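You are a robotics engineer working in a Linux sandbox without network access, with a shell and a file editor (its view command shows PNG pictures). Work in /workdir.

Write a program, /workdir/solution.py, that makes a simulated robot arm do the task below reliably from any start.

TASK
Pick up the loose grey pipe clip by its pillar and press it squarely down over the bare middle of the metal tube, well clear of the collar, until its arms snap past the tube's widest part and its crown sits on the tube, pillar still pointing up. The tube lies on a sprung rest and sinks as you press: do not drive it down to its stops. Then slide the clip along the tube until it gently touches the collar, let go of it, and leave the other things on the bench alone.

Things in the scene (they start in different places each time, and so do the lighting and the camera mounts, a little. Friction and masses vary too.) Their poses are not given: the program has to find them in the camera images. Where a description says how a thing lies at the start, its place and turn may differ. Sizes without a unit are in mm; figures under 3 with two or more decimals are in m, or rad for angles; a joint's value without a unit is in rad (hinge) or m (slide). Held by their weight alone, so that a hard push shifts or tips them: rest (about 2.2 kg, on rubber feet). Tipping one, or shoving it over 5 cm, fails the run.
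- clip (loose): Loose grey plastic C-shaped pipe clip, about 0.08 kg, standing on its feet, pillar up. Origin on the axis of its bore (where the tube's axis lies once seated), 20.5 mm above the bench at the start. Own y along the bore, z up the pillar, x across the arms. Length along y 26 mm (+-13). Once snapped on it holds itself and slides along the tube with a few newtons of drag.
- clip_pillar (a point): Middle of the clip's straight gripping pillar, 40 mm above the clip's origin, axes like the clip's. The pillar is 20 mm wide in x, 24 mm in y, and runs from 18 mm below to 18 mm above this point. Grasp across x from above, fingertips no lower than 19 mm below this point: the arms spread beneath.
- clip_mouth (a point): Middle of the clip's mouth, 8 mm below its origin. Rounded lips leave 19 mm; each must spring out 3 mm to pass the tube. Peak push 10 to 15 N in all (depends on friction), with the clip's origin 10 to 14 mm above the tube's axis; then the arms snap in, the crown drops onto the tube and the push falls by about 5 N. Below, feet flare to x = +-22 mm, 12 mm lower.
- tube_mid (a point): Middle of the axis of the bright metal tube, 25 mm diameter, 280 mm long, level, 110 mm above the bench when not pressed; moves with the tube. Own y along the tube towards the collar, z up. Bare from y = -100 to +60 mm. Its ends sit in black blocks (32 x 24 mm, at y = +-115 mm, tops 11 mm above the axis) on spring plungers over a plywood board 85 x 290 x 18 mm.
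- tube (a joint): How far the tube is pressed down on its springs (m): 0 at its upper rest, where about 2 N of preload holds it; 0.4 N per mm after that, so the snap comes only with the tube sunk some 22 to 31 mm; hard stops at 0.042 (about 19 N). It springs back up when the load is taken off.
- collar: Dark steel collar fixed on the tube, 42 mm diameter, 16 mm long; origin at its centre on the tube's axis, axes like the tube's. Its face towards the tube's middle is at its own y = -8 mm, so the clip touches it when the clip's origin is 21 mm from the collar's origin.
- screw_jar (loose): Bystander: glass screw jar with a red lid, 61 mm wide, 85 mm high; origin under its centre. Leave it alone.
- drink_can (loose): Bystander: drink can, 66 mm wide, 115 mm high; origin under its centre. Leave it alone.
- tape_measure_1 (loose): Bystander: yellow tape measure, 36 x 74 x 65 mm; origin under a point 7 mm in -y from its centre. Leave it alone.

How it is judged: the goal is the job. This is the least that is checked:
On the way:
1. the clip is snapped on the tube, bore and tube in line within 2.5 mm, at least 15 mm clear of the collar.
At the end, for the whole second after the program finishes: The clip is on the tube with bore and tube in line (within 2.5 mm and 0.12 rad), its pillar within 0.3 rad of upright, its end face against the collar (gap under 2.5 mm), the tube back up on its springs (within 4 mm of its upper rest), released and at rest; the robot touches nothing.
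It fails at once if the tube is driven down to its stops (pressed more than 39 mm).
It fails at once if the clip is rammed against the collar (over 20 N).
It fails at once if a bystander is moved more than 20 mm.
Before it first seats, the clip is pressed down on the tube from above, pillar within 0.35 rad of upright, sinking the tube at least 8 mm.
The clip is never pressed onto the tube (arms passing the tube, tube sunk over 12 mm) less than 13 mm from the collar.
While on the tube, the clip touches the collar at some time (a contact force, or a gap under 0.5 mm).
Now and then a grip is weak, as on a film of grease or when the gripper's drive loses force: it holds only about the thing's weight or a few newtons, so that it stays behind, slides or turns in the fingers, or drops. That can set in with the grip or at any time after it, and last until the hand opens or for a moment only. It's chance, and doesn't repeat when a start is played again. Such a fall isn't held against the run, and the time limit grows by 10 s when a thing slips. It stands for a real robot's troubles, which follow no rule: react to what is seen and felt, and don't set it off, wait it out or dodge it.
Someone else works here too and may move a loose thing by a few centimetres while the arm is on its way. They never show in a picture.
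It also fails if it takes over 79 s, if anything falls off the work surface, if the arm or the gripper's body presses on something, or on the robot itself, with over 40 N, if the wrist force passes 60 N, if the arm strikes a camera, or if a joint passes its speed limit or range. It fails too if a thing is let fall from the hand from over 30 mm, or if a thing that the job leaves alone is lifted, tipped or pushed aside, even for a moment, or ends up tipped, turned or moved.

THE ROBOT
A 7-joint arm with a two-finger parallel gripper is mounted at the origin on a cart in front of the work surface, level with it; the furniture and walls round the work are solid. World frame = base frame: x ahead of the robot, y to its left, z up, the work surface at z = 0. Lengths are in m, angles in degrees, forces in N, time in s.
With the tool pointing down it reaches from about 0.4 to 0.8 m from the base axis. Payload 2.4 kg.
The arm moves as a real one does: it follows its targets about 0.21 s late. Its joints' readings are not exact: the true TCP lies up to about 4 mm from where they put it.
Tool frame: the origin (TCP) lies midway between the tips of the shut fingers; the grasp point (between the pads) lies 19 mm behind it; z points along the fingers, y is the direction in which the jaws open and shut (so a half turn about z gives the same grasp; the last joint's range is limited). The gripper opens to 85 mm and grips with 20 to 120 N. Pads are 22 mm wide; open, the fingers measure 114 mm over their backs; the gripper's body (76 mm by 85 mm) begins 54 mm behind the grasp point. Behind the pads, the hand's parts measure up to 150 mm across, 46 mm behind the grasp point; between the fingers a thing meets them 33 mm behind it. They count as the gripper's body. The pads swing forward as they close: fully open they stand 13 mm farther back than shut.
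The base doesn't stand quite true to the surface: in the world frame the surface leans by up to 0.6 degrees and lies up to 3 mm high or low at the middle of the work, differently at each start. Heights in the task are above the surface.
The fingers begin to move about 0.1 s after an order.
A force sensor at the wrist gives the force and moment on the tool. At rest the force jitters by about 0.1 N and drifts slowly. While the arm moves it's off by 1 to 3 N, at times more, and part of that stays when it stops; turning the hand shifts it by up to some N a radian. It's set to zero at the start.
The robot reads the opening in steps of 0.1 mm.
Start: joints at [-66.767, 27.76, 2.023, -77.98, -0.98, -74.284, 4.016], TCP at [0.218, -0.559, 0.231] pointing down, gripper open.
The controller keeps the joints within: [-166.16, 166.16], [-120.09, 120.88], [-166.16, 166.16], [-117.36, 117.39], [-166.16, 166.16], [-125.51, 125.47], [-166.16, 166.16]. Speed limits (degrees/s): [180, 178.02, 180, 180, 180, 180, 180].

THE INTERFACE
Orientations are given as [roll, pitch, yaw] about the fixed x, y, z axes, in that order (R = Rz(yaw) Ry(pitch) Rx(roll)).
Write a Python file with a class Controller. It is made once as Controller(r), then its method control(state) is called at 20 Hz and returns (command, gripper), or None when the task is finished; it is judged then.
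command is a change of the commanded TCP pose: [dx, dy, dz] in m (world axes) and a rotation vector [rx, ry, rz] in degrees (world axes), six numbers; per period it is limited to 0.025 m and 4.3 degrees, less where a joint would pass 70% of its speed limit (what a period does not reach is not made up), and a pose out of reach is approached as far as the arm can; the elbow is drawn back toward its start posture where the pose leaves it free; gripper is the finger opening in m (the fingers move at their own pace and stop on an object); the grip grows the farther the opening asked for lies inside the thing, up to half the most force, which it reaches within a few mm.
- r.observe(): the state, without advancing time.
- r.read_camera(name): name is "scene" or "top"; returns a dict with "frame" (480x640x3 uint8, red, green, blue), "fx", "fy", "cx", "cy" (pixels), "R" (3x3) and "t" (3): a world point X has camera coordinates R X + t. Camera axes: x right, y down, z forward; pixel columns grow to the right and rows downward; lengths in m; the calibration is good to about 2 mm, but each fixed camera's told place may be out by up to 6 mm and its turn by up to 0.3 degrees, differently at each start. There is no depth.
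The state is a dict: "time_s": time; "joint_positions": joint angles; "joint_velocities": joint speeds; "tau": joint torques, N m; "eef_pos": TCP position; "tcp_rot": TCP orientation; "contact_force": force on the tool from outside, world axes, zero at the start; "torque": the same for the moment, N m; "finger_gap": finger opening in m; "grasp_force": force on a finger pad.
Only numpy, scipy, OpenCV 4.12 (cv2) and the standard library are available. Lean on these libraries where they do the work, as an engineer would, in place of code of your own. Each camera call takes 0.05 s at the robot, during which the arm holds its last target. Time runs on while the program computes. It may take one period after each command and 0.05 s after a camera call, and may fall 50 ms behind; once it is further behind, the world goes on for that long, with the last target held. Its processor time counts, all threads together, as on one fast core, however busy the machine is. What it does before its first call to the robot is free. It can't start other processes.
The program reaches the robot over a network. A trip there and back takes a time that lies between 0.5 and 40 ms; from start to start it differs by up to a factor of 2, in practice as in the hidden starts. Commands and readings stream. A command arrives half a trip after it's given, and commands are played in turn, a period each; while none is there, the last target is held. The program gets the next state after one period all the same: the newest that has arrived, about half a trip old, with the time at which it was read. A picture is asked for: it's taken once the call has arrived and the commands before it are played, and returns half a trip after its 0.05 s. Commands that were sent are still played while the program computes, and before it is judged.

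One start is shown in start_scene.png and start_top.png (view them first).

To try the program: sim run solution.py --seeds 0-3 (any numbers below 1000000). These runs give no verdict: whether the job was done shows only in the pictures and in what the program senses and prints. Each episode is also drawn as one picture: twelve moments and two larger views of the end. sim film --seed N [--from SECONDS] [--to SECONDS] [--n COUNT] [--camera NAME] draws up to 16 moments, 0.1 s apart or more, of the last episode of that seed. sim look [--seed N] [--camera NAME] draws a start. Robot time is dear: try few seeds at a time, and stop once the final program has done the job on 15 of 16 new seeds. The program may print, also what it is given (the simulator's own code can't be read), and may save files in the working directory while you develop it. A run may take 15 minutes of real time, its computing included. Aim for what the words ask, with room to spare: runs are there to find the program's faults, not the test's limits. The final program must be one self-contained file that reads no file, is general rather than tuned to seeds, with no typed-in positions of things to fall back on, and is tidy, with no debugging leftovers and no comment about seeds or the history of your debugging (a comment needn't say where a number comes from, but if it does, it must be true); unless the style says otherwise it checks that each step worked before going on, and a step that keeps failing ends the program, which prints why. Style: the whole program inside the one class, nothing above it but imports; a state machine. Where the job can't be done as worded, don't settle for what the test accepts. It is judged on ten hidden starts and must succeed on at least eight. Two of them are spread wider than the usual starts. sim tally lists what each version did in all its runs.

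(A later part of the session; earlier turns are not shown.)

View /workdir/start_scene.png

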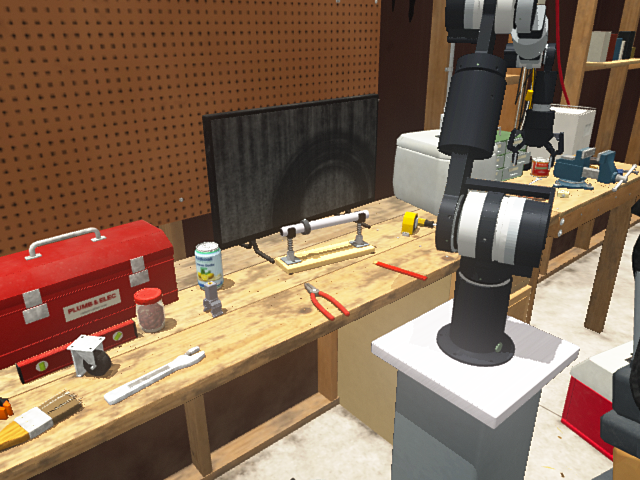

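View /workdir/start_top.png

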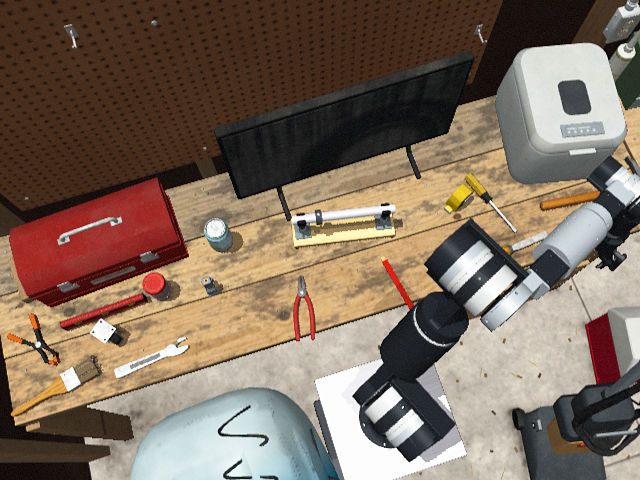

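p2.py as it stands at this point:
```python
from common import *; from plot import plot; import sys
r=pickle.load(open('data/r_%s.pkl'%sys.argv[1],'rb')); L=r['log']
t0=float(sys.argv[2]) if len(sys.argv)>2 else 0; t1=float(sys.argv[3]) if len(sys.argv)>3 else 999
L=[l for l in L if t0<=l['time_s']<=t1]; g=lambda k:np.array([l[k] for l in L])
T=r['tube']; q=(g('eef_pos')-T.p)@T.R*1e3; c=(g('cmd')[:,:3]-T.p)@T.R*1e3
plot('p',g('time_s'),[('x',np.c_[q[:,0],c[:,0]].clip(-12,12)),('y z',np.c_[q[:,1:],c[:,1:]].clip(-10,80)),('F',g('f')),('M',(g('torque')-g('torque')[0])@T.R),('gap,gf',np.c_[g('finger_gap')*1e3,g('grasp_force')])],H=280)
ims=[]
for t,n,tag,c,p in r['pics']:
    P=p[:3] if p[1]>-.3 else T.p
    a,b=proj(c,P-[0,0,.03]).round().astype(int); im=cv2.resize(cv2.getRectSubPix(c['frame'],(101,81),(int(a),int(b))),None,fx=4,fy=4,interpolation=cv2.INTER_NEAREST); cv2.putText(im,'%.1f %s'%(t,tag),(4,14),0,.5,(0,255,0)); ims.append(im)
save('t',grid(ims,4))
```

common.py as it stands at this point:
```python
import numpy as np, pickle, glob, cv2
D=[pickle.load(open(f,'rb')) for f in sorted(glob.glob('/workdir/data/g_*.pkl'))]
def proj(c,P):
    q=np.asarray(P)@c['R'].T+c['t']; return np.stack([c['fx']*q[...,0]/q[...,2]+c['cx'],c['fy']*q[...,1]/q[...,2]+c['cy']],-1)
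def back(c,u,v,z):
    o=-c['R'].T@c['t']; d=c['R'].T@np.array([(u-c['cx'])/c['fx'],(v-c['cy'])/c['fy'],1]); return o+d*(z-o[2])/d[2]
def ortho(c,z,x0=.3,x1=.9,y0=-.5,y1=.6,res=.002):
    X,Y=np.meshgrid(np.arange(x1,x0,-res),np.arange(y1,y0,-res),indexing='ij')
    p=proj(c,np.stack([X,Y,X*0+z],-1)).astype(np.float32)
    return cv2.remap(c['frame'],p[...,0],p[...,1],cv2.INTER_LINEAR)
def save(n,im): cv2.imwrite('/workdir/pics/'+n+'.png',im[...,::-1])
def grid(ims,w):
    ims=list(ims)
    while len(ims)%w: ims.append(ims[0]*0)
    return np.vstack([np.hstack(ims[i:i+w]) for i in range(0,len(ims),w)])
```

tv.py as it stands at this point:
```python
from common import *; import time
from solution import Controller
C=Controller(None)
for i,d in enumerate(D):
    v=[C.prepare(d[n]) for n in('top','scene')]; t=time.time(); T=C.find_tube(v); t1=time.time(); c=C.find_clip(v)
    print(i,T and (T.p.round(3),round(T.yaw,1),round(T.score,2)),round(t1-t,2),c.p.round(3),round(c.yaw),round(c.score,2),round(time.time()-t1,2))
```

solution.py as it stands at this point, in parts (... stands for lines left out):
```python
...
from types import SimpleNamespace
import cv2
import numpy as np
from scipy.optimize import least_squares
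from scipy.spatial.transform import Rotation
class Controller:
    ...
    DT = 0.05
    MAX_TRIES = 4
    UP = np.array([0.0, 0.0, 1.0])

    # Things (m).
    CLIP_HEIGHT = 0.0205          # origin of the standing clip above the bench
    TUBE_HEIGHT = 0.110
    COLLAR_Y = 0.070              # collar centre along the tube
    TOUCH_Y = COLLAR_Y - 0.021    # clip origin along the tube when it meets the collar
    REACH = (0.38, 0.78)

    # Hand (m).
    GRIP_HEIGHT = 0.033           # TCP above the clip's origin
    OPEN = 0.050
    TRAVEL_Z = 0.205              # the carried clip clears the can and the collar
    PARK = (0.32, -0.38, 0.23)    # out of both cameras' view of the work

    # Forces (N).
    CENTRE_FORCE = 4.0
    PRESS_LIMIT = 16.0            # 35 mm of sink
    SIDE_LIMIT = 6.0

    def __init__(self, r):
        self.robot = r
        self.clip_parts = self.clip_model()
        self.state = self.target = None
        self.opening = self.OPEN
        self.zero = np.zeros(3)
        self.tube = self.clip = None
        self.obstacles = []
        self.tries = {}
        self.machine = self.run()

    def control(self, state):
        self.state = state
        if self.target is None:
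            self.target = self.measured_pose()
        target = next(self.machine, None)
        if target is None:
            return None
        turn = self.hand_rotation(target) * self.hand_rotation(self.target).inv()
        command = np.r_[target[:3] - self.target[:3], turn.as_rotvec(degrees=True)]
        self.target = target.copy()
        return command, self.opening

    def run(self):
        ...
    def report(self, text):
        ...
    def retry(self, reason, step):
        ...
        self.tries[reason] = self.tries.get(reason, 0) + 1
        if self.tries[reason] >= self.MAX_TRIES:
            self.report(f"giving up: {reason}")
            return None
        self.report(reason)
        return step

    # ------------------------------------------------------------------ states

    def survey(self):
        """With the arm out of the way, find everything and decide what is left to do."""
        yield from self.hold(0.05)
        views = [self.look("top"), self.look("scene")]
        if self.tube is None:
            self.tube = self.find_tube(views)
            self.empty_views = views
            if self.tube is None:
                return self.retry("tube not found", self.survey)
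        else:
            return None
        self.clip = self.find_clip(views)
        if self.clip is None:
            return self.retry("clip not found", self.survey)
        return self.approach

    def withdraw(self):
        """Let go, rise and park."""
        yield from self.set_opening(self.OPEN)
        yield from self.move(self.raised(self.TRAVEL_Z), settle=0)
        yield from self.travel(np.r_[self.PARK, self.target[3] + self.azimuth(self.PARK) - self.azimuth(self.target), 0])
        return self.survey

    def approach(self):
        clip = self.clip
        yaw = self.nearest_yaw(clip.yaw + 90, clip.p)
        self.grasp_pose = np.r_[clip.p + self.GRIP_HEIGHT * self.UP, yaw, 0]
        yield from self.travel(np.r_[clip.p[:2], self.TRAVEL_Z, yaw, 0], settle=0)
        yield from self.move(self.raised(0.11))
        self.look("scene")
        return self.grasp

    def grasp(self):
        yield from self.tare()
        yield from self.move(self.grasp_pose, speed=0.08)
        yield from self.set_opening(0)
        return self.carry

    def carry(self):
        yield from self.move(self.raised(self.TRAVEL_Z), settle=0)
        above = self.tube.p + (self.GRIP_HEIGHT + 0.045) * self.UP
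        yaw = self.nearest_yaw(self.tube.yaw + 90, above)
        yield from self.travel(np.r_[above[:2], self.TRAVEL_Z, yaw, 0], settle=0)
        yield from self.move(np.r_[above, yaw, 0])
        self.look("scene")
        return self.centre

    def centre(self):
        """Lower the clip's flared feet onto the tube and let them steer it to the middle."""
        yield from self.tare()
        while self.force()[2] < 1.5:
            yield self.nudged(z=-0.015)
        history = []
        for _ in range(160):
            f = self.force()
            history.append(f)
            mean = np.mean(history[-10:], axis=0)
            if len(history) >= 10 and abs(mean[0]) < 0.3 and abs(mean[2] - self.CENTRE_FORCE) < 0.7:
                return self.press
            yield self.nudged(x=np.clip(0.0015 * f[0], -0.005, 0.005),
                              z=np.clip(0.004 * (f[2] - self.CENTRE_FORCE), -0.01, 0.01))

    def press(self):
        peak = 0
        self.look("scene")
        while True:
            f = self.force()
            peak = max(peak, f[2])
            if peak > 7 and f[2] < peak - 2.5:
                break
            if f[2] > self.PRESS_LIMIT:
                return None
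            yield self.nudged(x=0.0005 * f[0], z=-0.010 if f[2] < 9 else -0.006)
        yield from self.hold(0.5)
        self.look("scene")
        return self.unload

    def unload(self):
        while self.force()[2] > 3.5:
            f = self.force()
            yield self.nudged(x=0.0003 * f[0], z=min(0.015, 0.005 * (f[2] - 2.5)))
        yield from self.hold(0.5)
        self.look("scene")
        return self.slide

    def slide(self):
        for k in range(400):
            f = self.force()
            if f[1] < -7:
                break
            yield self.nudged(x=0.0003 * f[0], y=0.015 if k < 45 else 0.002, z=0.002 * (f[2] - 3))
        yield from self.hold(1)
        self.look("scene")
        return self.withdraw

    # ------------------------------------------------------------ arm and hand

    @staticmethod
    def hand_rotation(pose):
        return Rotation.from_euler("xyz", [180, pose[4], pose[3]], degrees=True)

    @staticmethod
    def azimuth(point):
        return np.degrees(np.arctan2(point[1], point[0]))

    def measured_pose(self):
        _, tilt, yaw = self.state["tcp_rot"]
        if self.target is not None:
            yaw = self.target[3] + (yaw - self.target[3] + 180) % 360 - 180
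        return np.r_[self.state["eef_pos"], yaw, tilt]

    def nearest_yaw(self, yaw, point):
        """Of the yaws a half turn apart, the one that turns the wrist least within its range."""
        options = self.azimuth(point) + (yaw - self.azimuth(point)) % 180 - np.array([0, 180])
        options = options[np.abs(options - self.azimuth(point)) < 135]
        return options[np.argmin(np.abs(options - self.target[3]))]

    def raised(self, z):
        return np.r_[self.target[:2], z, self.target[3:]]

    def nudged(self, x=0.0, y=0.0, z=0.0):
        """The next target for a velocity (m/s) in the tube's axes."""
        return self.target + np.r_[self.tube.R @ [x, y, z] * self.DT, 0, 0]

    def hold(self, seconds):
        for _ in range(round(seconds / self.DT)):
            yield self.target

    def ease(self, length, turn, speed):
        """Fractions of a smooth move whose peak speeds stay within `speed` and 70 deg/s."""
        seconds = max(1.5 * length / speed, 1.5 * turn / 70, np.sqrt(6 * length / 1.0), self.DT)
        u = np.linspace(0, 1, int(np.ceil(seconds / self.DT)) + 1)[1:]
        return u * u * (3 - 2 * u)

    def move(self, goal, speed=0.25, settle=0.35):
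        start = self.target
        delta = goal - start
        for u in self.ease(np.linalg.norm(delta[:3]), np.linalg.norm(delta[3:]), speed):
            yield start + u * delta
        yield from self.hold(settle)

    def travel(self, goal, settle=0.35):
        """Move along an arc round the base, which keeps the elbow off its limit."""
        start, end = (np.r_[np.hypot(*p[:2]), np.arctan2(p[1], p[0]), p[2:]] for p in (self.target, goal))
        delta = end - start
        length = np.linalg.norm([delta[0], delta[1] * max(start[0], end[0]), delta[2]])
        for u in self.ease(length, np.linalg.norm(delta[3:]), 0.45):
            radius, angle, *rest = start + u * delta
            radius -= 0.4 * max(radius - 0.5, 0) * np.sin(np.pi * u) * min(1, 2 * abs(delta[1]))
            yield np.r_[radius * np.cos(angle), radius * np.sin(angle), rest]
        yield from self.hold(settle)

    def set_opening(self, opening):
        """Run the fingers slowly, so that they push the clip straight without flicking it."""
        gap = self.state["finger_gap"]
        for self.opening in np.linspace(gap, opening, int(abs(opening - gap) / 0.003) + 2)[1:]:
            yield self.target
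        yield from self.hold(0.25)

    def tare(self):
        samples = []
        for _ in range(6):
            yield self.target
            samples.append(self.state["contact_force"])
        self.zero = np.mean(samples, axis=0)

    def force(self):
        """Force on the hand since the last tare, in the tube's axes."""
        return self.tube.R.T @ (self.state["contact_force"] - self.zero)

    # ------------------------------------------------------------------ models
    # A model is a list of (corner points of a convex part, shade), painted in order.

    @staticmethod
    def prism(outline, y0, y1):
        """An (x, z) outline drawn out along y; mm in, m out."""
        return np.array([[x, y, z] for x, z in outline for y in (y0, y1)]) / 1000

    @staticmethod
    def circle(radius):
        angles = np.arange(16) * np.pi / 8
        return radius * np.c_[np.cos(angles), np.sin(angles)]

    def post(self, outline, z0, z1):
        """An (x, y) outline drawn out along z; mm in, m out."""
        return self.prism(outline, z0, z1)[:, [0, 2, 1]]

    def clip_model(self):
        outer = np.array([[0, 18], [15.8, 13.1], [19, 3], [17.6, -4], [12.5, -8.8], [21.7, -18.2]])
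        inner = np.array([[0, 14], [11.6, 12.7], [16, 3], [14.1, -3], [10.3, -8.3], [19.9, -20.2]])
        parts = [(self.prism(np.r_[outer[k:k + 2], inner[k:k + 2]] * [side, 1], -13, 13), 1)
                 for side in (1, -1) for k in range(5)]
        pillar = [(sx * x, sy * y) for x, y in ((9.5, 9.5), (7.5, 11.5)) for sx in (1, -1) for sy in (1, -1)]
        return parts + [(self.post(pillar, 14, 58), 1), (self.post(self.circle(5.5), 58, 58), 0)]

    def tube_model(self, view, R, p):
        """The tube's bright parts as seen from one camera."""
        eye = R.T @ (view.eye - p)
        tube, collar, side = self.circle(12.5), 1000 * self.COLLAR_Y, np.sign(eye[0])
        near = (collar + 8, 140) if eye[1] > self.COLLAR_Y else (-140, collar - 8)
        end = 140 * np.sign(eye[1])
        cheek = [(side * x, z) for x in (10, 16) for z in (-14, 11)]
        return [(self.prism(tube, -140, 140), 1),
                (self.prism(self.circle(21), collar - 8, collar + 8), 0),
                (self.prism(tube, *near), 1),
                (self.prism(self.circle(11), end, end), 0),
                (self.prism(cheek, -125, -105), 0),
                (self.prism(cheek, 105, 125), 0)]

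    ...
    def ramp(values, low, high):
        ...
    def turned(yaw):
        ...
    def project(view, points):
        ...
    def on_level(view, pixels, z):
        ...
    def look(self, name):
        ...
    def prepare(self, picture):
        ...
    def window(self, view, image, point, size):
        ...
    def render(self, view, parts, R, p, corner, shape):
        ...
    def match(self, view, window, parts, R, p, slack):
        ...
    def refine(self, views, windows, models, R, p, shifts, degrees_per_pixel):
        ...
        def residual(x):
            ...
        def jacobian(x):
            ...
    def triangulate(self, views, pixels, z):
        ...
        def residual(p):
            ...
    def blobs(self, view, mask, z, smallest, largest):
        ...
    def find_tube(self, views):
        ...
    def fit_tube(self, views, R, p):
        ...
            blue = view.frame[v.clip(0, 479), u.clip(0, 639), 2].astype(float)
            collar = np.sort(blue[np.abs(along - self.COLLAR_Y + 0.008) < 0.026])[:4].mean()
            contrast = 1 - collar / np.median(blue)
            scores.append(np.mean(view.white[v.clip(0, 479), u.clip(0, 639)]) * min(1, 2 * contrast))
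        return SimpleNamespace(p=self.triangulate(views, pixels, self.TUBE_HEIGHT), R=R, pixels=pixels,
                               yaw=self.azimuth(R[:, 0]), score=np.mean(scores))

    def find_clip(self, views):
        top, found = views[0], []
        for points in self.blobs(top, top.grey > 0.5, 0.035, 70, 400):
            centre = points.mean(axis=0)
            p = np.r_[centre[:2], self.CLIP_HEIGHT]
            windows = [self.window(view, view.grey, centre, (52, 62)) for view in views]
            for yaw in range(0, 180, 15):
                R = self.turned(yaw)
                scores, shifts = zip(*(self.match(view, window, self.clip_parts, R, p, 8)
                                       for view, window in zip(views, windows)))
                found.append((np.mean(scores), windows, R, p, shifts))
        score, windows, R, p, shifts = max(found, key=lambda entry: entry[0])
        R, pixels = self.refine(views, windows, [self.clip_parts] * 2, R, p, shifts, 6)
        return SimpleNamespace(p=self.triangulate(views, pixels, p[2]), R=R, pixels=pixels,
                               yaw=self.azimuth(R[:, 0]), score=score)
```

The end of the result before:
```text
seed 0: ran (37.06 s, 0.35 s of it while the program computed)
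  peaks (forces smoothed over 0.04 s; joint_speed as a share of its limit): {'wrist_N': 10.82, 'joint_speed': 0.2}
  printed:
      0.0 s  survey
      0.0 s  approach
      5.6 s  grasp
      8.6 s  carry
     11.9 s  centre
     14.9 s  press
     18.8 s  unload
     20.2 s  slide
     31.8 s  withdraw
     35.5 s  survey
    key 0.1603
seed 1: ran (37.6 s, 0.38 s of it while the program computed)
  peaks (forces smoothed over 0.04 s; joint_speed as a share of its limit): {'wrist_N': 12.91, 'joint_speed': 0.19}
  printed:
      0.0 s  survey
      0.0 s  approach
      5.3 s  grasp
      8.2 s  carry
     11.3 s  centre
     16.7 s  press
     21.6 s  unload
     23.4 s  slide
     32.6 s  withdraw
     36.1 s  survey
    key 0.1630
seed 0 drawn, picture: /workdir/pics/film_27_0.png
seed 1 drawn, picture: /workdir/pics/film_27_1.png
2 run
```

```bash
cd /workdir; python3 p2.py 0.1630 7 34
```

View /workdir/pics/p.png

View /workdir/pics/t.png

View /workdir/pics/film_27_0.png

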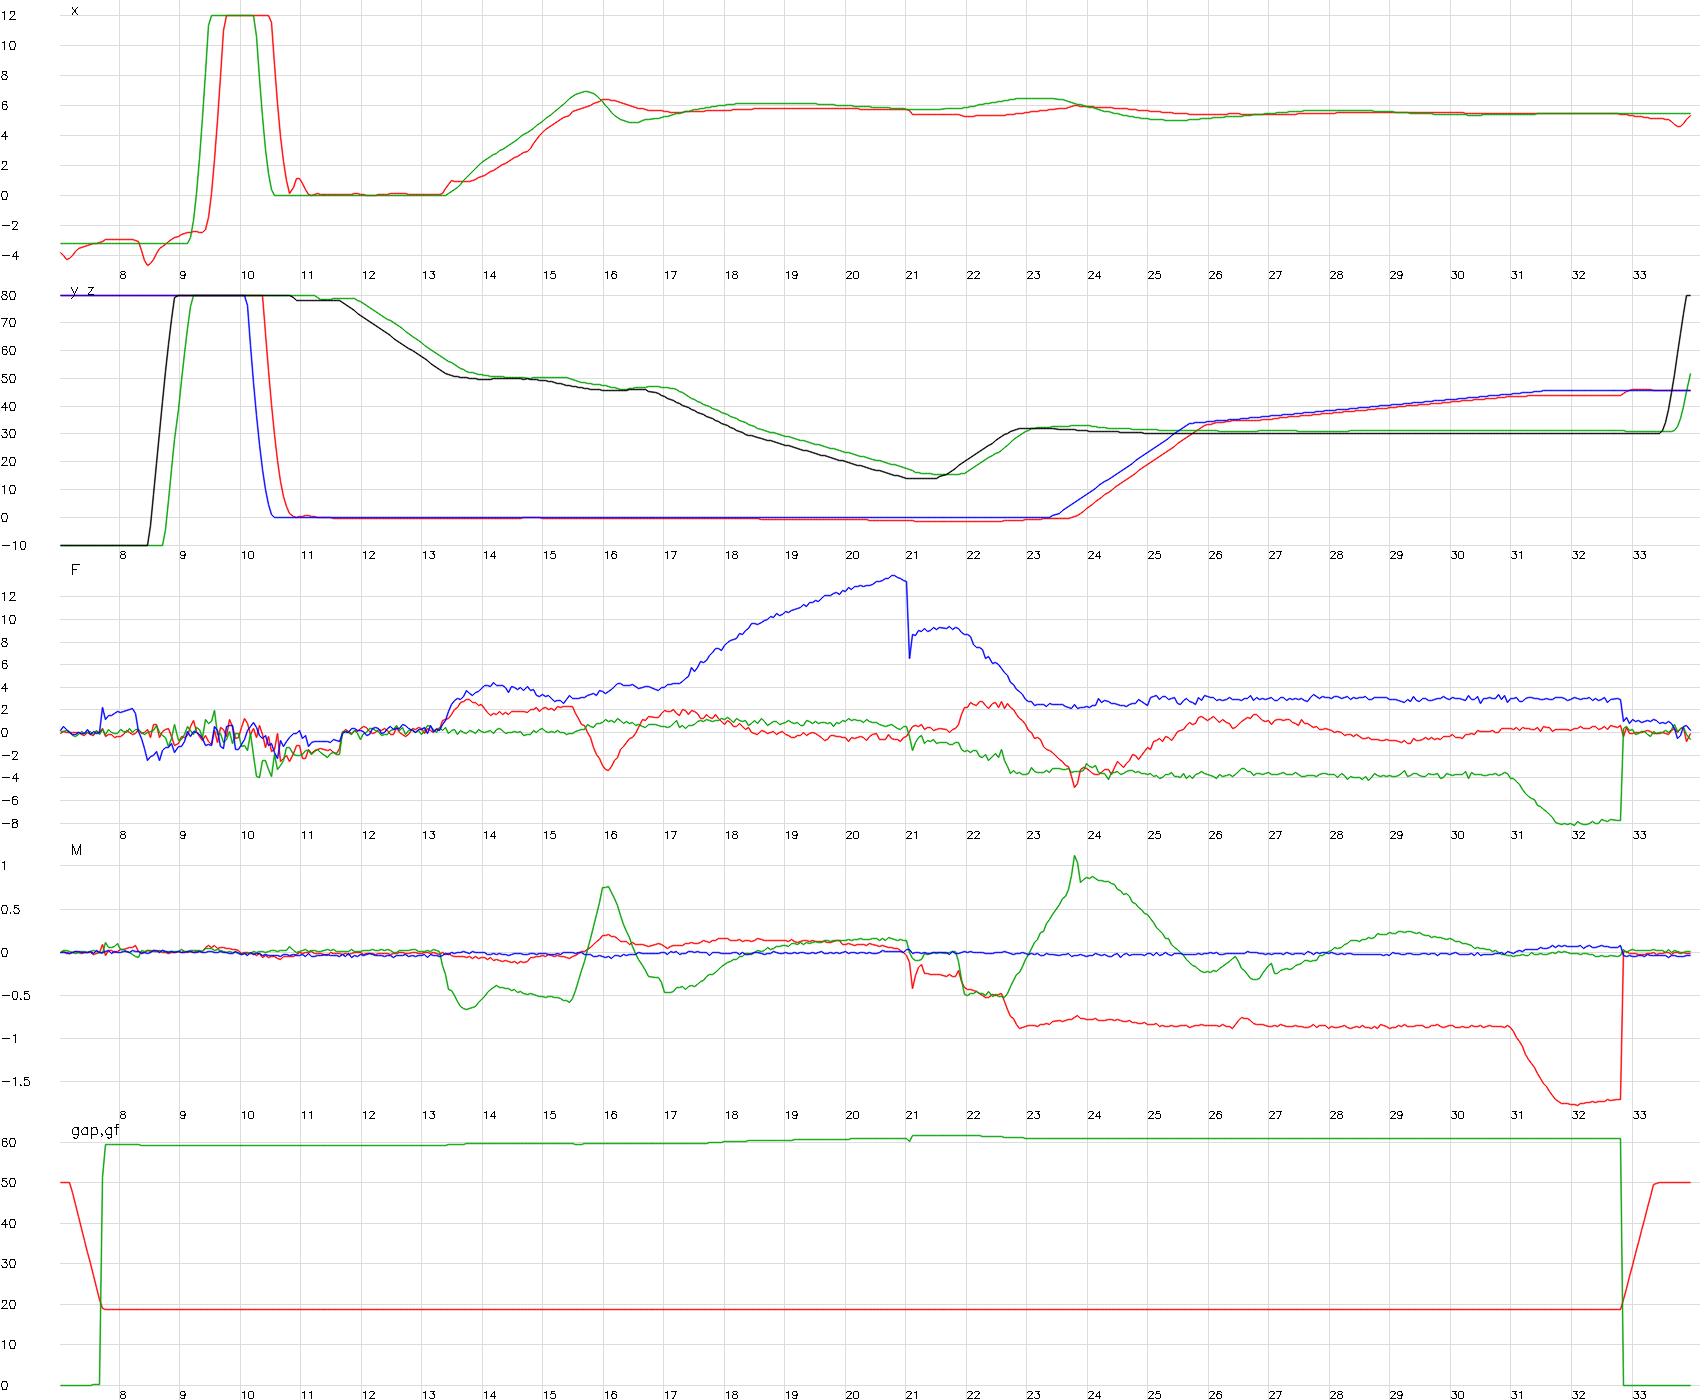

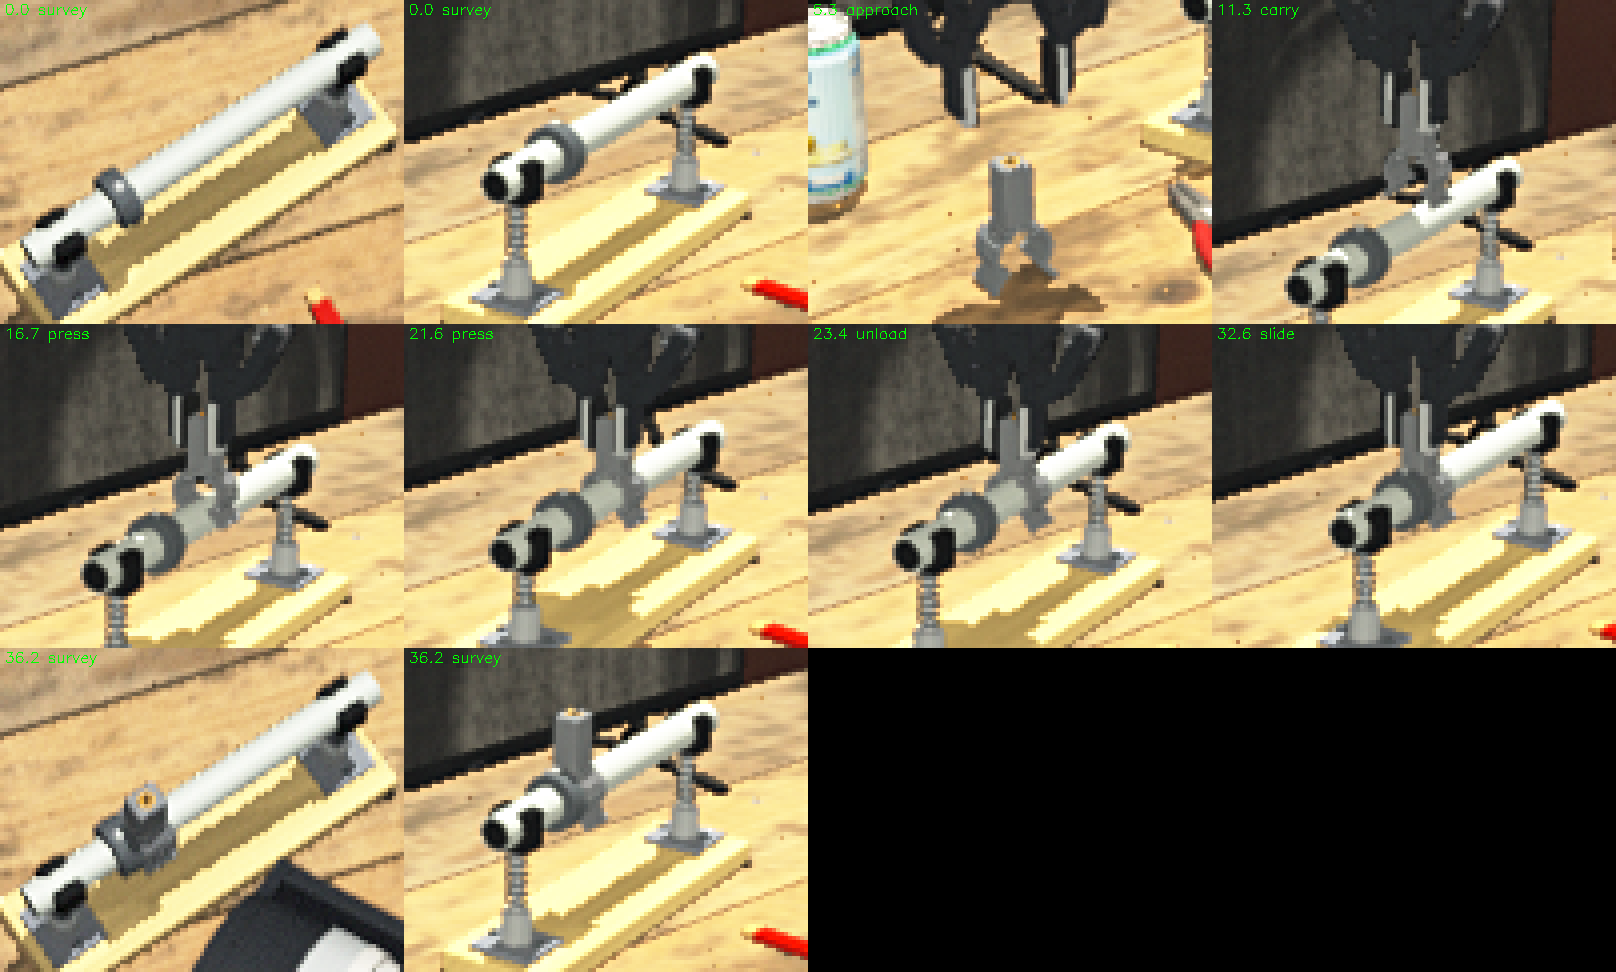

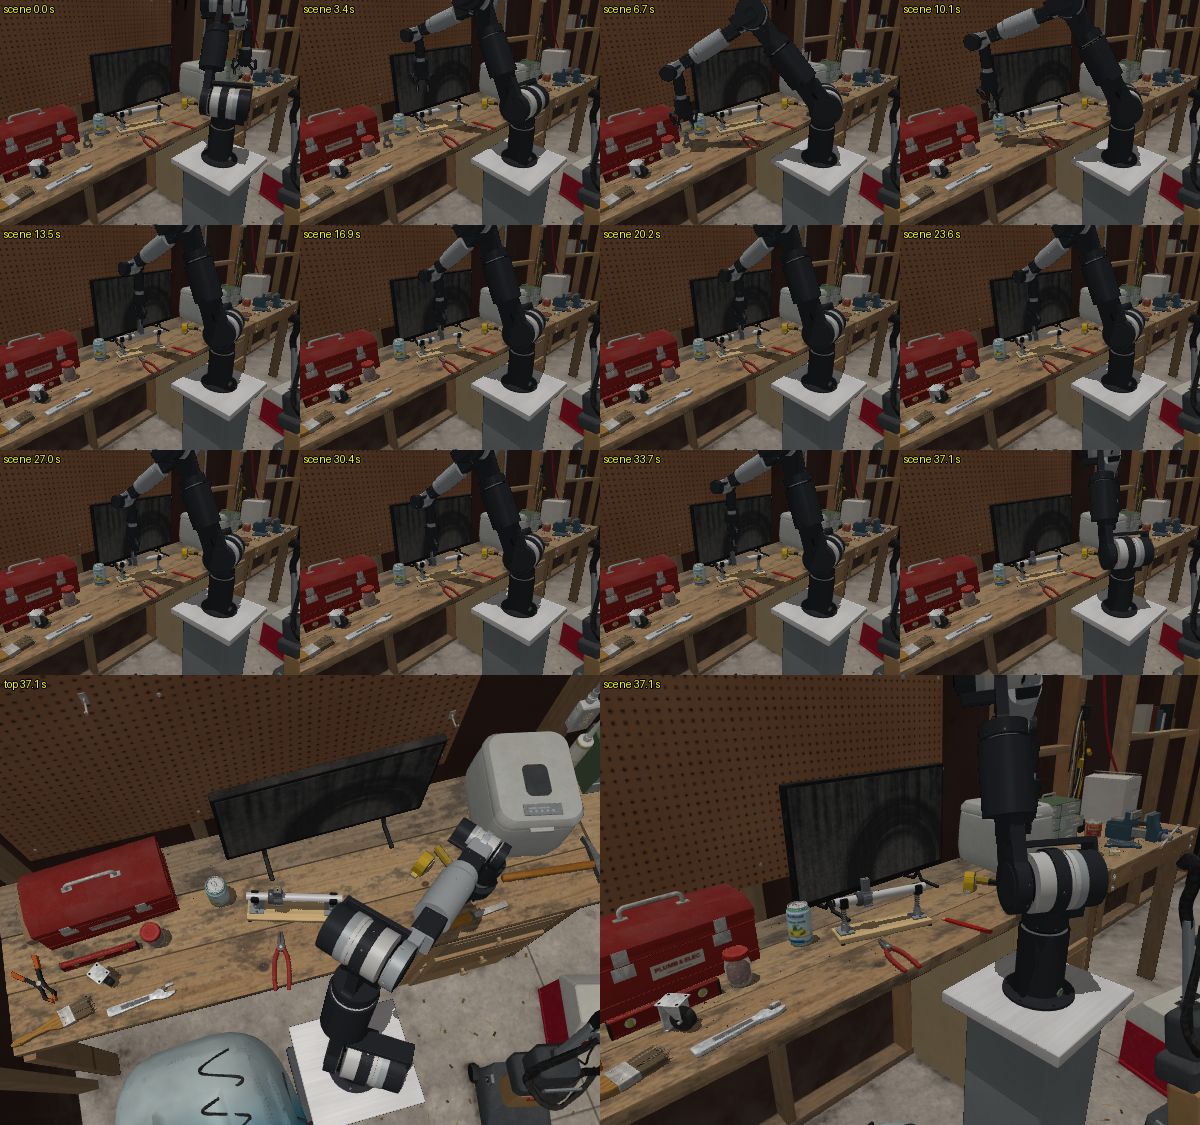

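```bash
cd /workdir; cat > edit1.py <<'E'
s=open('solution.py').read()
a=s.index('    # ------------------------------------------------------------------ states'); b=s.index('    # ------------------------------------------------------------ arm and hand')
states='''    # ------------------------------------------------------------------ states

    def survey(self):
        """With the arm out of the way, find everything and decide what is left to do."""
        yield from self.hold(0.05)
        views = [self.look("top"), self.look("scene")]
        if self.tube is None:
            self.tube, self.first_views = self.find_tube(views), views
            if self.tube is None:
                return self.retry("tube not found", self.survey)
        along = self.find_clip_on_tube(views) if self.seat is not None else None
        if along is not None:
            gap = self.TOUCH_Y - along
            if self.touched and gap < 0.003:
                self.report("done: the clip is on the tube, against the collar")
                return None
            self.seat[1] = along
            return self.retry("the clip is short of the collar", self.retake)
        self.clip = self.find_clip(views)
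        if self.clip is None:
            return self.retry("clip not found", self.survey)
        self.obstacles = self.find_obstacles(views)
        self.grasp_pose, self.drop_pose = self.plan_grasp(views[0])
        if self.grasp_pose is None:
            return self.retry("no room to grasp the clip", self.survey)
        return self.approach

    def approach(self):
        """Hover over the clip, and make sure that it is still where it was seen."""
        hover = self.grasp_pose + [0, 0, 0.058, 0, 0]
        yield from self.travel(np.r_[hover[:2], self.TRAVEL_Z, hover[3:]], settle=0)
        yield from self.move(hover)
        if not self.clip_unmoved(self.look("scene")):
            return self.retry("the clip has been moved", self.withdraw)
        return self.grasp

    def grasp(self):
        if not (yield from self.lower(self.grasp_pose[2], 0.05)):
            return self.retry("the fingers met something on the way down", self.withdraw)
        yield from self.set_opening(0)
        if not self.holding(across_x=self.drop_pose is None):
            return self.retry("the grasp missed the pillar", self.withdraw)
        return self.carry if self.drop_pose is None else self.rearrange

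    def carry(self):
        above = np.r_[self.tube.p[:2], self.TRAVEL_Z, self.nearest_yaw(self.tube.yaw + 90, self.tube.p), 0]
        for motion in (self.move(self.raised(self.TRAVEL_Z), settle=0), self.travel(above)):
            if not (yield from self.while_holding(motion)):
                return self.retry("the clip slipped out of the hand", self.withdraw)
        yield from self.tare()
        return self.centre

    def rearrange(self):
        """Stand the clip on a free spot, where it can be taken from above."""
        above = np.r_[self.drop_pose[:2], self.TRAVEL_Z, self.drop_pose[3:]]
        for motion in (self.move(self.raised(self.TRAVEL_Z), settle=0), self.travel(above, settle=0),
                       self.move(self.drop_pose + [0, 0, 0.015, 0, 0])):
            if not (yield from self.while_holding(motion)):
                return self.retry("the clip slipped out of the hand", self.withdraw)
        yield from self.lower(self.drop_pose[2] - 0.008, 0.010)
        return self.retry("the clip had to be stood somewhere else", self.withdraw)

    def centre(self):
        """Lower the clip's flared feet onto the tube and let them steer it to the middle."""
        perch = self.GRIP_HEIGHT + self.PERCH_HEIGHT
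        while self.force()[2] < 1.5:
            if not self.holding():
                return self.retry("the clip slipped out of the hand", self.withdraw)
            if self.hand()[2] < perch - 0.014:
                return self.retry("the clip slid up in the fingers", self.regrip)
            yield self.nudged(z=-0.03 if self.hand()[2] > perch + 0.022 else -0.012)
        history, gain = [], 0.0012
        for _ in range(round(10 / self.DT)):
            f = self.force()
            history.append(f)
            mean = np.mean(history[-8:], axis=0)
            if not self.holding():
                return self.retry("the clip slipped out of the hand", self.withdraw)
            if self.hand()[2] < perch - 0.017:
                return self.retry("the clip slid up in the fingers", self.regrip)
            if len(history) >= 8 and np.hypot(mean[0], f[0]) < 0.8 and mean[2] > self.CENTRE_FORCE - 0.7:
                if self.hand()[2] > perch + 0.007:
                    return self.retry("the clip slid down in the fingers", self.regrip)
                return self.press
            if f[0] * np.mean(history, axis=0)[0] < -0.5:
                gain = 0.0005   # past the middle: both lips bear, which is far stiffer
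            yield self.nudged(x=np.clip(gain * f[0], -0.004, 0.004),
                              z=np.clip(0.004 * (f[2] - self.CENTRE_FORCE), -0.01, 0.01))
        return self.retry("the clip does not centre on the tube", self.regrip)

    def press(self):
        """Push until the force falls. The force also tells how far the tube has sunk."""
        start_z, start_force = self.hand()[2], self.force()[2]
        peak = start_force
        self.fresh_grip = False
        while True:
            f = self.force()
            peak = max(peak, f[2])
            spring = start_force + self.SPRING * (start_z - self.hand()[2])
            if peak > 8 and f[2] < peak - 2.5:
                self.report(f"snap at {peak:.1f} N")
                self.seat = self.hand()
                return self.check_seat
            if f[2] > self.PRESS_LIMIT:
                return self.retry("no snap within the tube's travel", self.regrip)
            if f[2] < spring - 4.5:
                return self.retry("the clip slid up in the fingers", self.regrip)
            yield self.nudged(x=self.SIDE_GAIN * f[0], z=-np.interp(f[2], [8, 14], [0.011, 0.004]))

    def check_seat(self):
        """Let the tube up and pull lightly: only a clip that is snapped on resists.
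        A slip in the fingers can feel just like the snap."""
        yield from self.unload()
        rest_pose, rest_z = self.target, self.hand()[2]
        while self.hand()[2] < rest_z + 0.008 and self.holding():
            f = self.force()
            if f[2] < -1.2:
                self.seat = np.r_[self.hand()[:2], self.GRIP_HEIGHT]
                return self.slide
            yield self.nudged(x=self.SIDE_GAIN * f[0], z=0.004)
        if not self.holding():
            return self.retry("the clip slipped out of the hand", self.withdraw)
        if self.fresh_grip:
            return self.centre
        yield from self.move(rest_pose)
        return self.retry("the clip does not hold against a pull", self.regrip)

    def regrip(self):
        """Take a new grip on a clip that rests on the tube. The fingers open only so far that
        they still keep it upright, and close at a height that suits it seated or not."""
        yield from self.unload()
        yield from self.set_opening(0.028)
        yield from self.move(self.raised(self.tube.p[2] + self.GRIP_HEIGHT + 0.010), speed=0.05, settle=0.2)
        yield from self.set_opening(0)
        self.seat, self.fresh_grip = self.hand(), True
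        if not self.holding():
            return self.retry("the clip slipped out of the hand", self.withdraw)
        return self.check_seat

    def retake(self):
        """Grasp the clip where it sits on the tube."""
        point = self.tube.p + self.tube.R @ np.r_[self.seat[:2], self.GRIP_HEIGHT]
        yaw = self.nearest_yaw(self.tube.yaw + 90, point)
        yield from self.travel(np.r_[point[:2], self.TRAVEL_Z, yaw, 0])
        if not (yield from self.lower(point[2], 0.05)):
            return self.retry("the fingers met something on the way down", self.withdraw)
        yield from self.set_opening(0)
        if not self.holding():
            return self.retry("the grasp missed the pillar", self.withdraw)
        return self.slide

    def slide(self):
        """Push the clip along, the tube held just off its upper rest, until the drag rises."""
        pushes, self.touched = [], False
        while self.hand()[1] < self.TOUCH_Y + 0.022:
            f = self.force()
            pushes.append(-f[1])
            if not self.holding():
                return self.retry("the fingers slid off the clip", self.withdraw)
            if len(pushes) >= 35:
                self.drag = max(self.drag or 0, np.median(pushes[-25:-10]))
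            if np.mean(pushes[-2:]) > (self.MOST_DRAG if self.drag is None else max(self.drag, 2)) + 2.5:
                self.touched = True
                yield self.nudged(y=-0.001 / self.DT)
                yield from self.hold(0.3)
                return self.withdraw
            yield self.nudged(x=self.SIDE_GAIN * f[0], y=0.010 if self.hand()[1] < self.TOUCH_Y - 0.018 else 0.004,
                              z=np.clip(0.002 * (f[2] - 3), -0.004, 0.004))
        return self.retry("the collar was not felt", self.withdraw)

    def withdraw(self):
        """Let go, rise and park."""
        yield from self.set_opening(self.OPEN)
        yield from self.move(self.raised(self.TRAVEL_Z), settle=0)
        if self.target[4]:
            yield from self.move(np.r_[self.target[:4], 0], settle=0)
        wrist = self.target[3] - self.azimuth(self.target)
        yield from self.travel(np.r_[self.park, self.azimuth(self.park) + wrist, 0])
        return self.survey

    # ---------------------------------------------------------- grasp planning

    def plan_grasp(self, top):
        """The hand pose for the grasp, and the pose at which to set the clip down again if
        that grasp is not the one for pressing."""
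        clip = self.clip
        direct = np.r_[clip.p + self.GRIP_HEIGHT * self.UP, self.nearest_yaw(clip.yaw + 90, clip.p), 0]
        self.report(f"clearance {self.clearance(direct):.3f} {clip.p} {clip.score} {clip.R[2,2]}")
        return direct, None

    def clearance(self, pose):
        """Least distance from the open hand to the obstacles."""
        points = self.hand_rotation(pose).apply(self.hand_points) + pose[:3]
        x, y, radius, height = self.obstacles.T[:, :, None]
        beside = np.hypot(points[:, 0] - x, points[:, 1] - y) - radius
        return np.maximum(beside, points[:, 2] - height).min()

'''
s=s[:a]+states+s[b:]
s=s.replace('''    REACH = (0.38, 0.78)
''','''    PERCH_HEIGHT = 0.018          # clip origin above the axis when its lips rest on the tube
    REACH = (0.36, 0.80)
''').replace('''    TRAVEL_Z = 0.205              # the carried clip clears the can and the collar
    PARK = (0.32, -0.38, 0.23)    # out of both cameras' view of the work
''','''    OPEN = 0.048
    TRAVEL_Z = 0.210              # the carried clip clears the can and the collar
''').replace("    OPEN = 0.050\n","").replace('''    PRESS_LIMIT = 16.0            # 35 mm of sink
    SIDE_LIMIT = 6.0
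''','''    PRESS_LIMIT = 15.8            # 34.5 mm of sink
    MOST_DRAG = 7.0               # assumed until the drag has been felt
    SPRING = 400.0                # N/m
    SIDE_GAIN = 0.0005            # m/s of giving way per N across the tube
''').replace('''        self.obstacles = []
''','''        self.first_views = self.obstacles = self.park = None
        self.grasp_pose = self.drop_pose = None
        self.seat = None          # where the hand held the clip on the tube, in the tube's axes
        self.drag = None
        self.fresh_grip = self.touched = False
''').replace('''        self.state = self.target = None
''','''        self.hand_points = self.hand_model()
        self.state = self.target = None
''').replace('''            self.target = self.measured_pose()
''','''            self.target = self.measured_pose()
            self.park = self.target[:3] * [0.85, 0.85, 1]
''')
s=s.replace('''    def set_opening(''','''    def while_holding(self, motion):
        """Run a motion, braking if the clip is lost. Returns whether it is still held."""
        velocity = np.zeros(5)
        for target in motion:
            if self.state["finger_gap"] < 0.012:
                for share in np.linspace(1, 0, 8):
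                    yield self.target + share * velocity
                return False
            velocity = target - self.target
            yield target
        return True

    def lower(self, z, speed):
        """Go straight down to z. Backs off and returns False if something is in the way."""
        yield from self.tare()
        for target in self.move(self.raised(z), speed):
            if self.force()[2] > 4:
                yield self.raised(self.state["eef_pos"][2])
                yield from self.hold(0.3)
                return False
            yield target
        return True

    def unload(self):
        """Rise until the tube is back at its upper rest."""
        while self.force()[2] > 2.8 and self.hand()[2] < 0.075:
            f = self.force()
            yield self.nudged(x=self.SIDE_GAIN * f[0], z=min(0.015, 0.004 * (f[2] - 1.8)))

    def holding(self, across_x=True):
        """Whether the fingers are shut on the pillar, which is 20 mm across x and 24 across y."""
        return 0.016 < self.state["finger_gap"] < (0.0225 if across_x else 0.028)

    def hand(self):
        """The TCP in the tube's axes."""
        return self.tube.R.T @ (self.state["eef_pos"] - self.tube.p)

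    def set_opening(''')
s=s.replace('''    def tube_model(''','''    @staticmethod
    def hand_model():
        """Points on the outside of the open hand and the wrist, in the tool frame."""
        back = np.arange(0, 450, 8)
        stations = [0, 36, 42, 64, 72, 100, 130, 150, 450]
        thick = np.interp(back, stations, [11, 11, 14, 20, 38, 38, 38, 45, 60])
        wide = np.interp(back, stations, [39, 39, 53, 61, 63, 68, 45, 45, 60])
        return np.concatenate([np.c_[a * thick, b * wide, -back] for a, b in
                               ((1, 0), (-1, 0), (0.4, 1), (-0.4, 1), (0.4, -1), (-0.4, -1),
                                (1, 0.6), (-1, 0.6), (1, -0.6), (-1, -0.6))]) / 1000

    def tube_model(''')
a=s.index('    def find_clip(')
s=s[:a]+'''    def find_clip(self, views):
        """The clip on the bench: standing or, failing that, lying on an end or on its side."""
        top = views[0]
        centres = [points.mean(axis=0) for points in self.blobs(top, top.grey > 0.5, 0.025, 70, 450)]
        # Rotation and origin height of each way to rest, and the turn after which it repeats.
        rests = [(np.eye(3), self.CLIP_HEIGHT, 180),
                 (Rotation.from_euler("x", 90, degrees=True).as_matrix(), 0.013, 360),
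                 (Rotation.from_euler("y", 99, degrees=True).as_matrix(), 0.019, 360)]
        best = SimpleNamespace(score=0.7)
        for rest, height, period in rests:
            for centre in centres:
                windows = [self.window(view, view.grey, centre, (60, 66)) for view in views]
                for yaw in range(0, period, 15):
                    R = self.turned(yaw) @ rest
                    p = np.r_[centre[:2] - 0.02 * R[:2, 2], height]
                    scores, shifts = zip(*(self.match(view, window, self.clip_parts, R, p, 9)
                                           for view, window in zip(views, windows)))
                    score = 0.6 * scores[0] + 0.4 * scores[1]
                    if score > best.score:
                        best = SimpleNamespace(score=score, windows=windows, R=R, p=p, shifts=shifts)
            if best.score > 0.92:
                break
        if not hasattr(best, "R"):
            return None
        R, pixels = self.refine(views, best.windows, [self.clip_parts] * 2, best.R, best.p, best.shifts, 6)
        clip = SimpleNamespace(p=self.triangulate(views, pixels, best.p[2]), R=R, pixels=pixels,
                               yaw=self.azimuth(R[:, 0]), score=best.score)
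        clip.sighting = self.sight(views[1], clip)
        return clip

    def sight(self, view, clip):
        """How well, and at which pixel shift, the clip shows near its place in one picture."""
        window = self.window(view, view.grey, clip.p + 0.018 * clip.R[:, 2], (52, 56))
        return self.match(view, window, self.clip_parts, clip.R, clip.p, 7)

    def clip_unmoved(self, scene):
        (score, shift), (old_score, old_shift) = self.sight(scene, self.clip), self.clip.sighting
        self.report(f"{score} {old_score} {shift} {old_shift}")
        return score > old_score - 0.2 and np.abs(shift - old_shift).max() <= 1

    def find_clip_on_tube(self, views):
        """The clip's place along the tube, or None. The seated clip is painted over the first
        pictures, in which the tube was bare, and compared with the new ones."""
        tube, brass = self.tube, [(self.clip_parts[-1][0], 1)]
        places = np.arange(-0.04, self.TOUCH_Y + 0.008, 0.001)
        gain, size = np.zeros(len(places)), 0
        for view, first, pixel in zip(views, self.first_views, tube.pixels):
            middle = tube.p + tube.R @ [0, 0.01, 0.02]
            now, corner = self.window(view, view.grey, middle, (80, 70))
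            bare = self.window(first, first.grey, middle, (80, 70))[0]
            corner = corner - (pixel - self.project(view, tube.p))
            for k, along in enumerate(places):
                body, insert = (self.render(view, parts, tube.R, tube.p + along * tube.R[:, 1], corner, now.shape)
                                for parts in (self.clip_parts, brass))
                painted = np.maximum(bare * (1 - insert), body)
                gain[k] += np.sum((now - bare) ** 2) - np.sum((now - painted) ** 2)
                size += np.sum((painted - bare) ** 2) / len(places)
        self.report(f"on tube {gain.max() / size:.2f} at {places[gain.argmax()]:.3f}")
        return places[gain.argmax()] if gain.max() > 0.35 * size else None

    def find_obstacles(self, views):
        """The rest, the can and the jar as upright cylinders: rows of x, y, radius, height."""
        top = views[0]
        rows = [[*(self.tube.p + along * self.tube.R[:, 1])[:2], radius, height]
                for along in np.arange(-0.12, 0.13, 0.02) for radius, height in ((0.022, 0.132), (0.045, 0.03))]
        red, green = top.frame[..., 0].astype(float), top.frame[..., 1]
        offset = self.clip.pixels[0] - self.project(top, self.clip.p)
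        for image, radius, low, height in ((top.ratio > 1.25, 33, 0, 115), (green < 0.45 * red, 30.5, 72, 85)):
            parts, best = [(self.post(self.circle(radius), low, height), 1)], 0.6
            row = None
            mask = cv2.morphologyEx(image.astype(np.uint8), cv2.MORPH_OPEN, np.ones((9, 9)))
            for points in self.blobs(top, mask, (low + height) / 2000, 200, 1400):
                centre = points.mean(axis=0)
                p = np.r_[centre[:2], 0]
                score, shift = self.match(top, self.window(top, image, centre, (56, 56)), parts, np.eye(3), p, 6)
                if score > best:
                    place = self.on_level(top, self.project(top, p) + shift - offset, 0)
                    best, row = score, [*place[:2], radius / 1000, height / 1000]
            rows += [row] if row else []
        return np.array(rows)
'''
open('solution.py','w').write(s)
E
python3 edit1.py; cat > tv.py <<'E'
from common import *; import time
from solution import Controller
C=Controller(None); C.state={'time_s':0}; C.target=np.zeros(5)
for i,d in enumerate(D):
    v=[C.prepare(d[n]) for n in('top','scene')]; t=time.time(); T=C.tube=C.find_tube(v); t1=time.time(); c=C.clip=C.find_clip(v); C.obstacles=o=C.find_obstacles(v)
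    g=np.r_[c.p+[0,0,.033],c.yaw+90,0]
    print(i,T and (T.p.round(3),round(T.yaw,1),round(T.score,2)),round(t1-t,2),c.p.round(3),round(c.yaw),round(c.score,2),round(time.time()-t1,2),o[26:,:2].round(3).tolist(),round(C.clearance(g),3))
for f in glob.glob('data/r_*'):
    r=pickle.load(open(f,'rb')); C.tube=r['tube']; C.first_views=[C.prepare(p[3]) for p in r['pics'][:2]]
    t=time.time();C.find_clip_on_tube([C.prepare(p[3]) for p in r['pics'][-2:]]);print(time.time()-t)
d=D[10]; v=[C.prepare(d[n]) for n in('top','scene')]; T=C.find_tube(v); ims=[]
for w,px in zip(v,T.pixels):
    pa,co=C.window(w,w.white,T.p,(150,130)); m=C.render(w,C.tube_model(w,T.R,T.p),T.R,T.p,co-(px-C.project(w,T.p)),pa.shape)
    ims.append(cv2.resize((np.stack([pa,m,m],-1)*255).astype(np.uint8),None,fx=4,fy=4))
save('t',np.hstack(ims))
E
python3 tv.py | sed 's/np.float[0-9]*//g;s/array//'
```

View /workdir/pics/t.png

```text
0 (([ 0.502, -0.063,  0.11 ]), (15.4), (0.89)) 0.32 [0.411 0.255 0.021] 81 0.97 0.12 [[0.594, 0.284], [0.5, 0.466]] 0.101
1 (([0.495, 0.044, 0.11 ]), (-17.0), (0.93)) 0.28 [0.513 0.385 0.02 ] 58 0.97 0.11 [[0.595, 0.261]] 0.066
2 (([ 0.512, -0.132,  0.108]), (-14.2), (0.92)) 0.23 [0.46  0.344 0.019] 149 0.94 0.12 [[0.566, 0.312], [0.488, 0.464]] 0.013
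3 (([ 0.497, -0.077,  0.11 ]), (2.9), (0.9)) 0.29 [0.375 0.355 0.02 ] 55 0.98 0.12 [[0.568, 0.306], [0.497, 0.423]] 0.047
4 (([0.52 , 0.083, 0.111]), (-7.6), (0.93)) 0.28 [0.399 0.316 0.021] 36 0.98 0.1 [[0.587, 0.317]] 0.094
5 (([ 0.537, -0.081,  0.111]), (-10.8), (0.93)) 0.35 [0.453 0.341 0.021] 13 0.94 0.12 [[0.6, 0.322], [0.49, 0.478]] 0.047
6 (([ 0.509, -0.029,  0.111]), (-4.4), (0.92)) 0.33 [0.486 0.334 0.022] 170 0.92 0.13 [[0.58, 0.294]] 0.009
7 (([0.523, 0.022, 0.11 ]), (-9.4), (0.92)) 0.3 [0.44  0.351 0.02 ] 24 0.95 0.12 [[0.602, 0.293]] 0.083
8 (([ 0.509, -0.174,  0.109]), (9.6), (0.89)) 0.25 [0.518 0.306 0.02 ] 109 0.87 0.4 [[0.607, 0.281]] 0.01
9 (([0.525, 0.085, 0.111]), (9.7), (0.91)) 0.34 [0.417 0.338 0.021] 36 0.98 0.12 [[0.603, 0.26], [0.483, 0.447]] 0.04
10 (([ 0.554, -0.105,  0.109]), (-12.6), (0.88)) 0.34 [0.367 0.398 0.022] 117 0.92 0.09 [[0.596, 0.3], [0.488, 0.47]] 0.073
11 (([ 0.485, -0.069,  0.11 ]), (-16.0), (0.92)) 0.3 [0.533 0.286 0.02 ] 163 0.95 0.12 [[0.662, 0.312], [0.481, 0.482]] 0.034
12 (([0.527, 0.083, 0.111]), (-11.2), (0.93)) 0.27 [0.441 0.306 0.021] 151 0.96 0.12 [[0.609, 0.291]] 0.061
13 (([0.528, 0.071, 0.111]), (-8.4), (0.93)) 0.26 [0.439 0.412 0.021] 148 0.98 0.11 [[0.627, 0.266]] 0.137
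14 (([ 0.495, -0.1  ,  0.11 ]), (12.6), (0.9)) 0.32 [0.568 0.288 0.021] -8 0.98 0.1 [[0.707, 0.324]] 0.043
15 (([0.511, 0.124, 0.11 ]), (-15.9), (0.94)) 0.34 [0.449 0.3   0.021] 166 0.92 0.14 [[0.577, 0.32]] 0.022
16 (([ 0.547, -0.092,  0.111]), (-4.8), (0.9)) 0.39 [0.432 0.322 0.022] 8 0.94 0.09 [[0.574, 0.286], [0.516, 0.465]] 0.046
17 (([ 0.49 , -0.155,  0.109]), (-5.1), (0.9)) 0.3 [0.496 0.21  0.019] 154 0.97 0.13 [[0.62, 0.317]] 0.081
18 (([ 0.575, -0.118,  0.111]), (-14.5), (0.93)) 0.32 [0.476 0.33  0.021] 4 0.91 0.44 [[0.568, 0.287], [0.484, 0.474]] 0.011
19 (([ 0.514, -0.062,  0.11 ]), (-15.3), (0.93)) 0.28 [0.538 0.238 0.02 ] 20 0.74 0.32 [[0.627, 0.273], [0.492, 0.503]] 0.002
20 (([ 0.537, -0.019,  0.112]), (-14.1), (0.94)) 0.32 [0.398 0.285 0.022] 138 0.98 0.09 [[0.634, 0.278]] 0.138
21 (([ 0.517, -0.136,  0.111]), (0.7), (0.91)) 0.15 [0.443 0.288 0.021] 33 0.97 0.11 [[0.608, 0.285], [0.512, 0.45]] 0.071
22 (([ 0.56 , -0.102,  0.108]), (5.3), (0.93)) 0.23 [0.348 0.328 0.018] -4 0.99 0.12 [[0.57, 0.28], [0.477, 0.479]] 0.114
23 (([ 0.607, -0.079,  0.11 ]), (-13.6), (0.92)) 0.42 [0.506 0.376 0.02 ] 71 0.92 0.1 [[0.624, 0.317]] 0.061
  0.0 s  on tube 1.22 at 0.046
0.0673227310180664
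  0.0 s  on tube 0.89 at 0.047
0.0649862289428711
```

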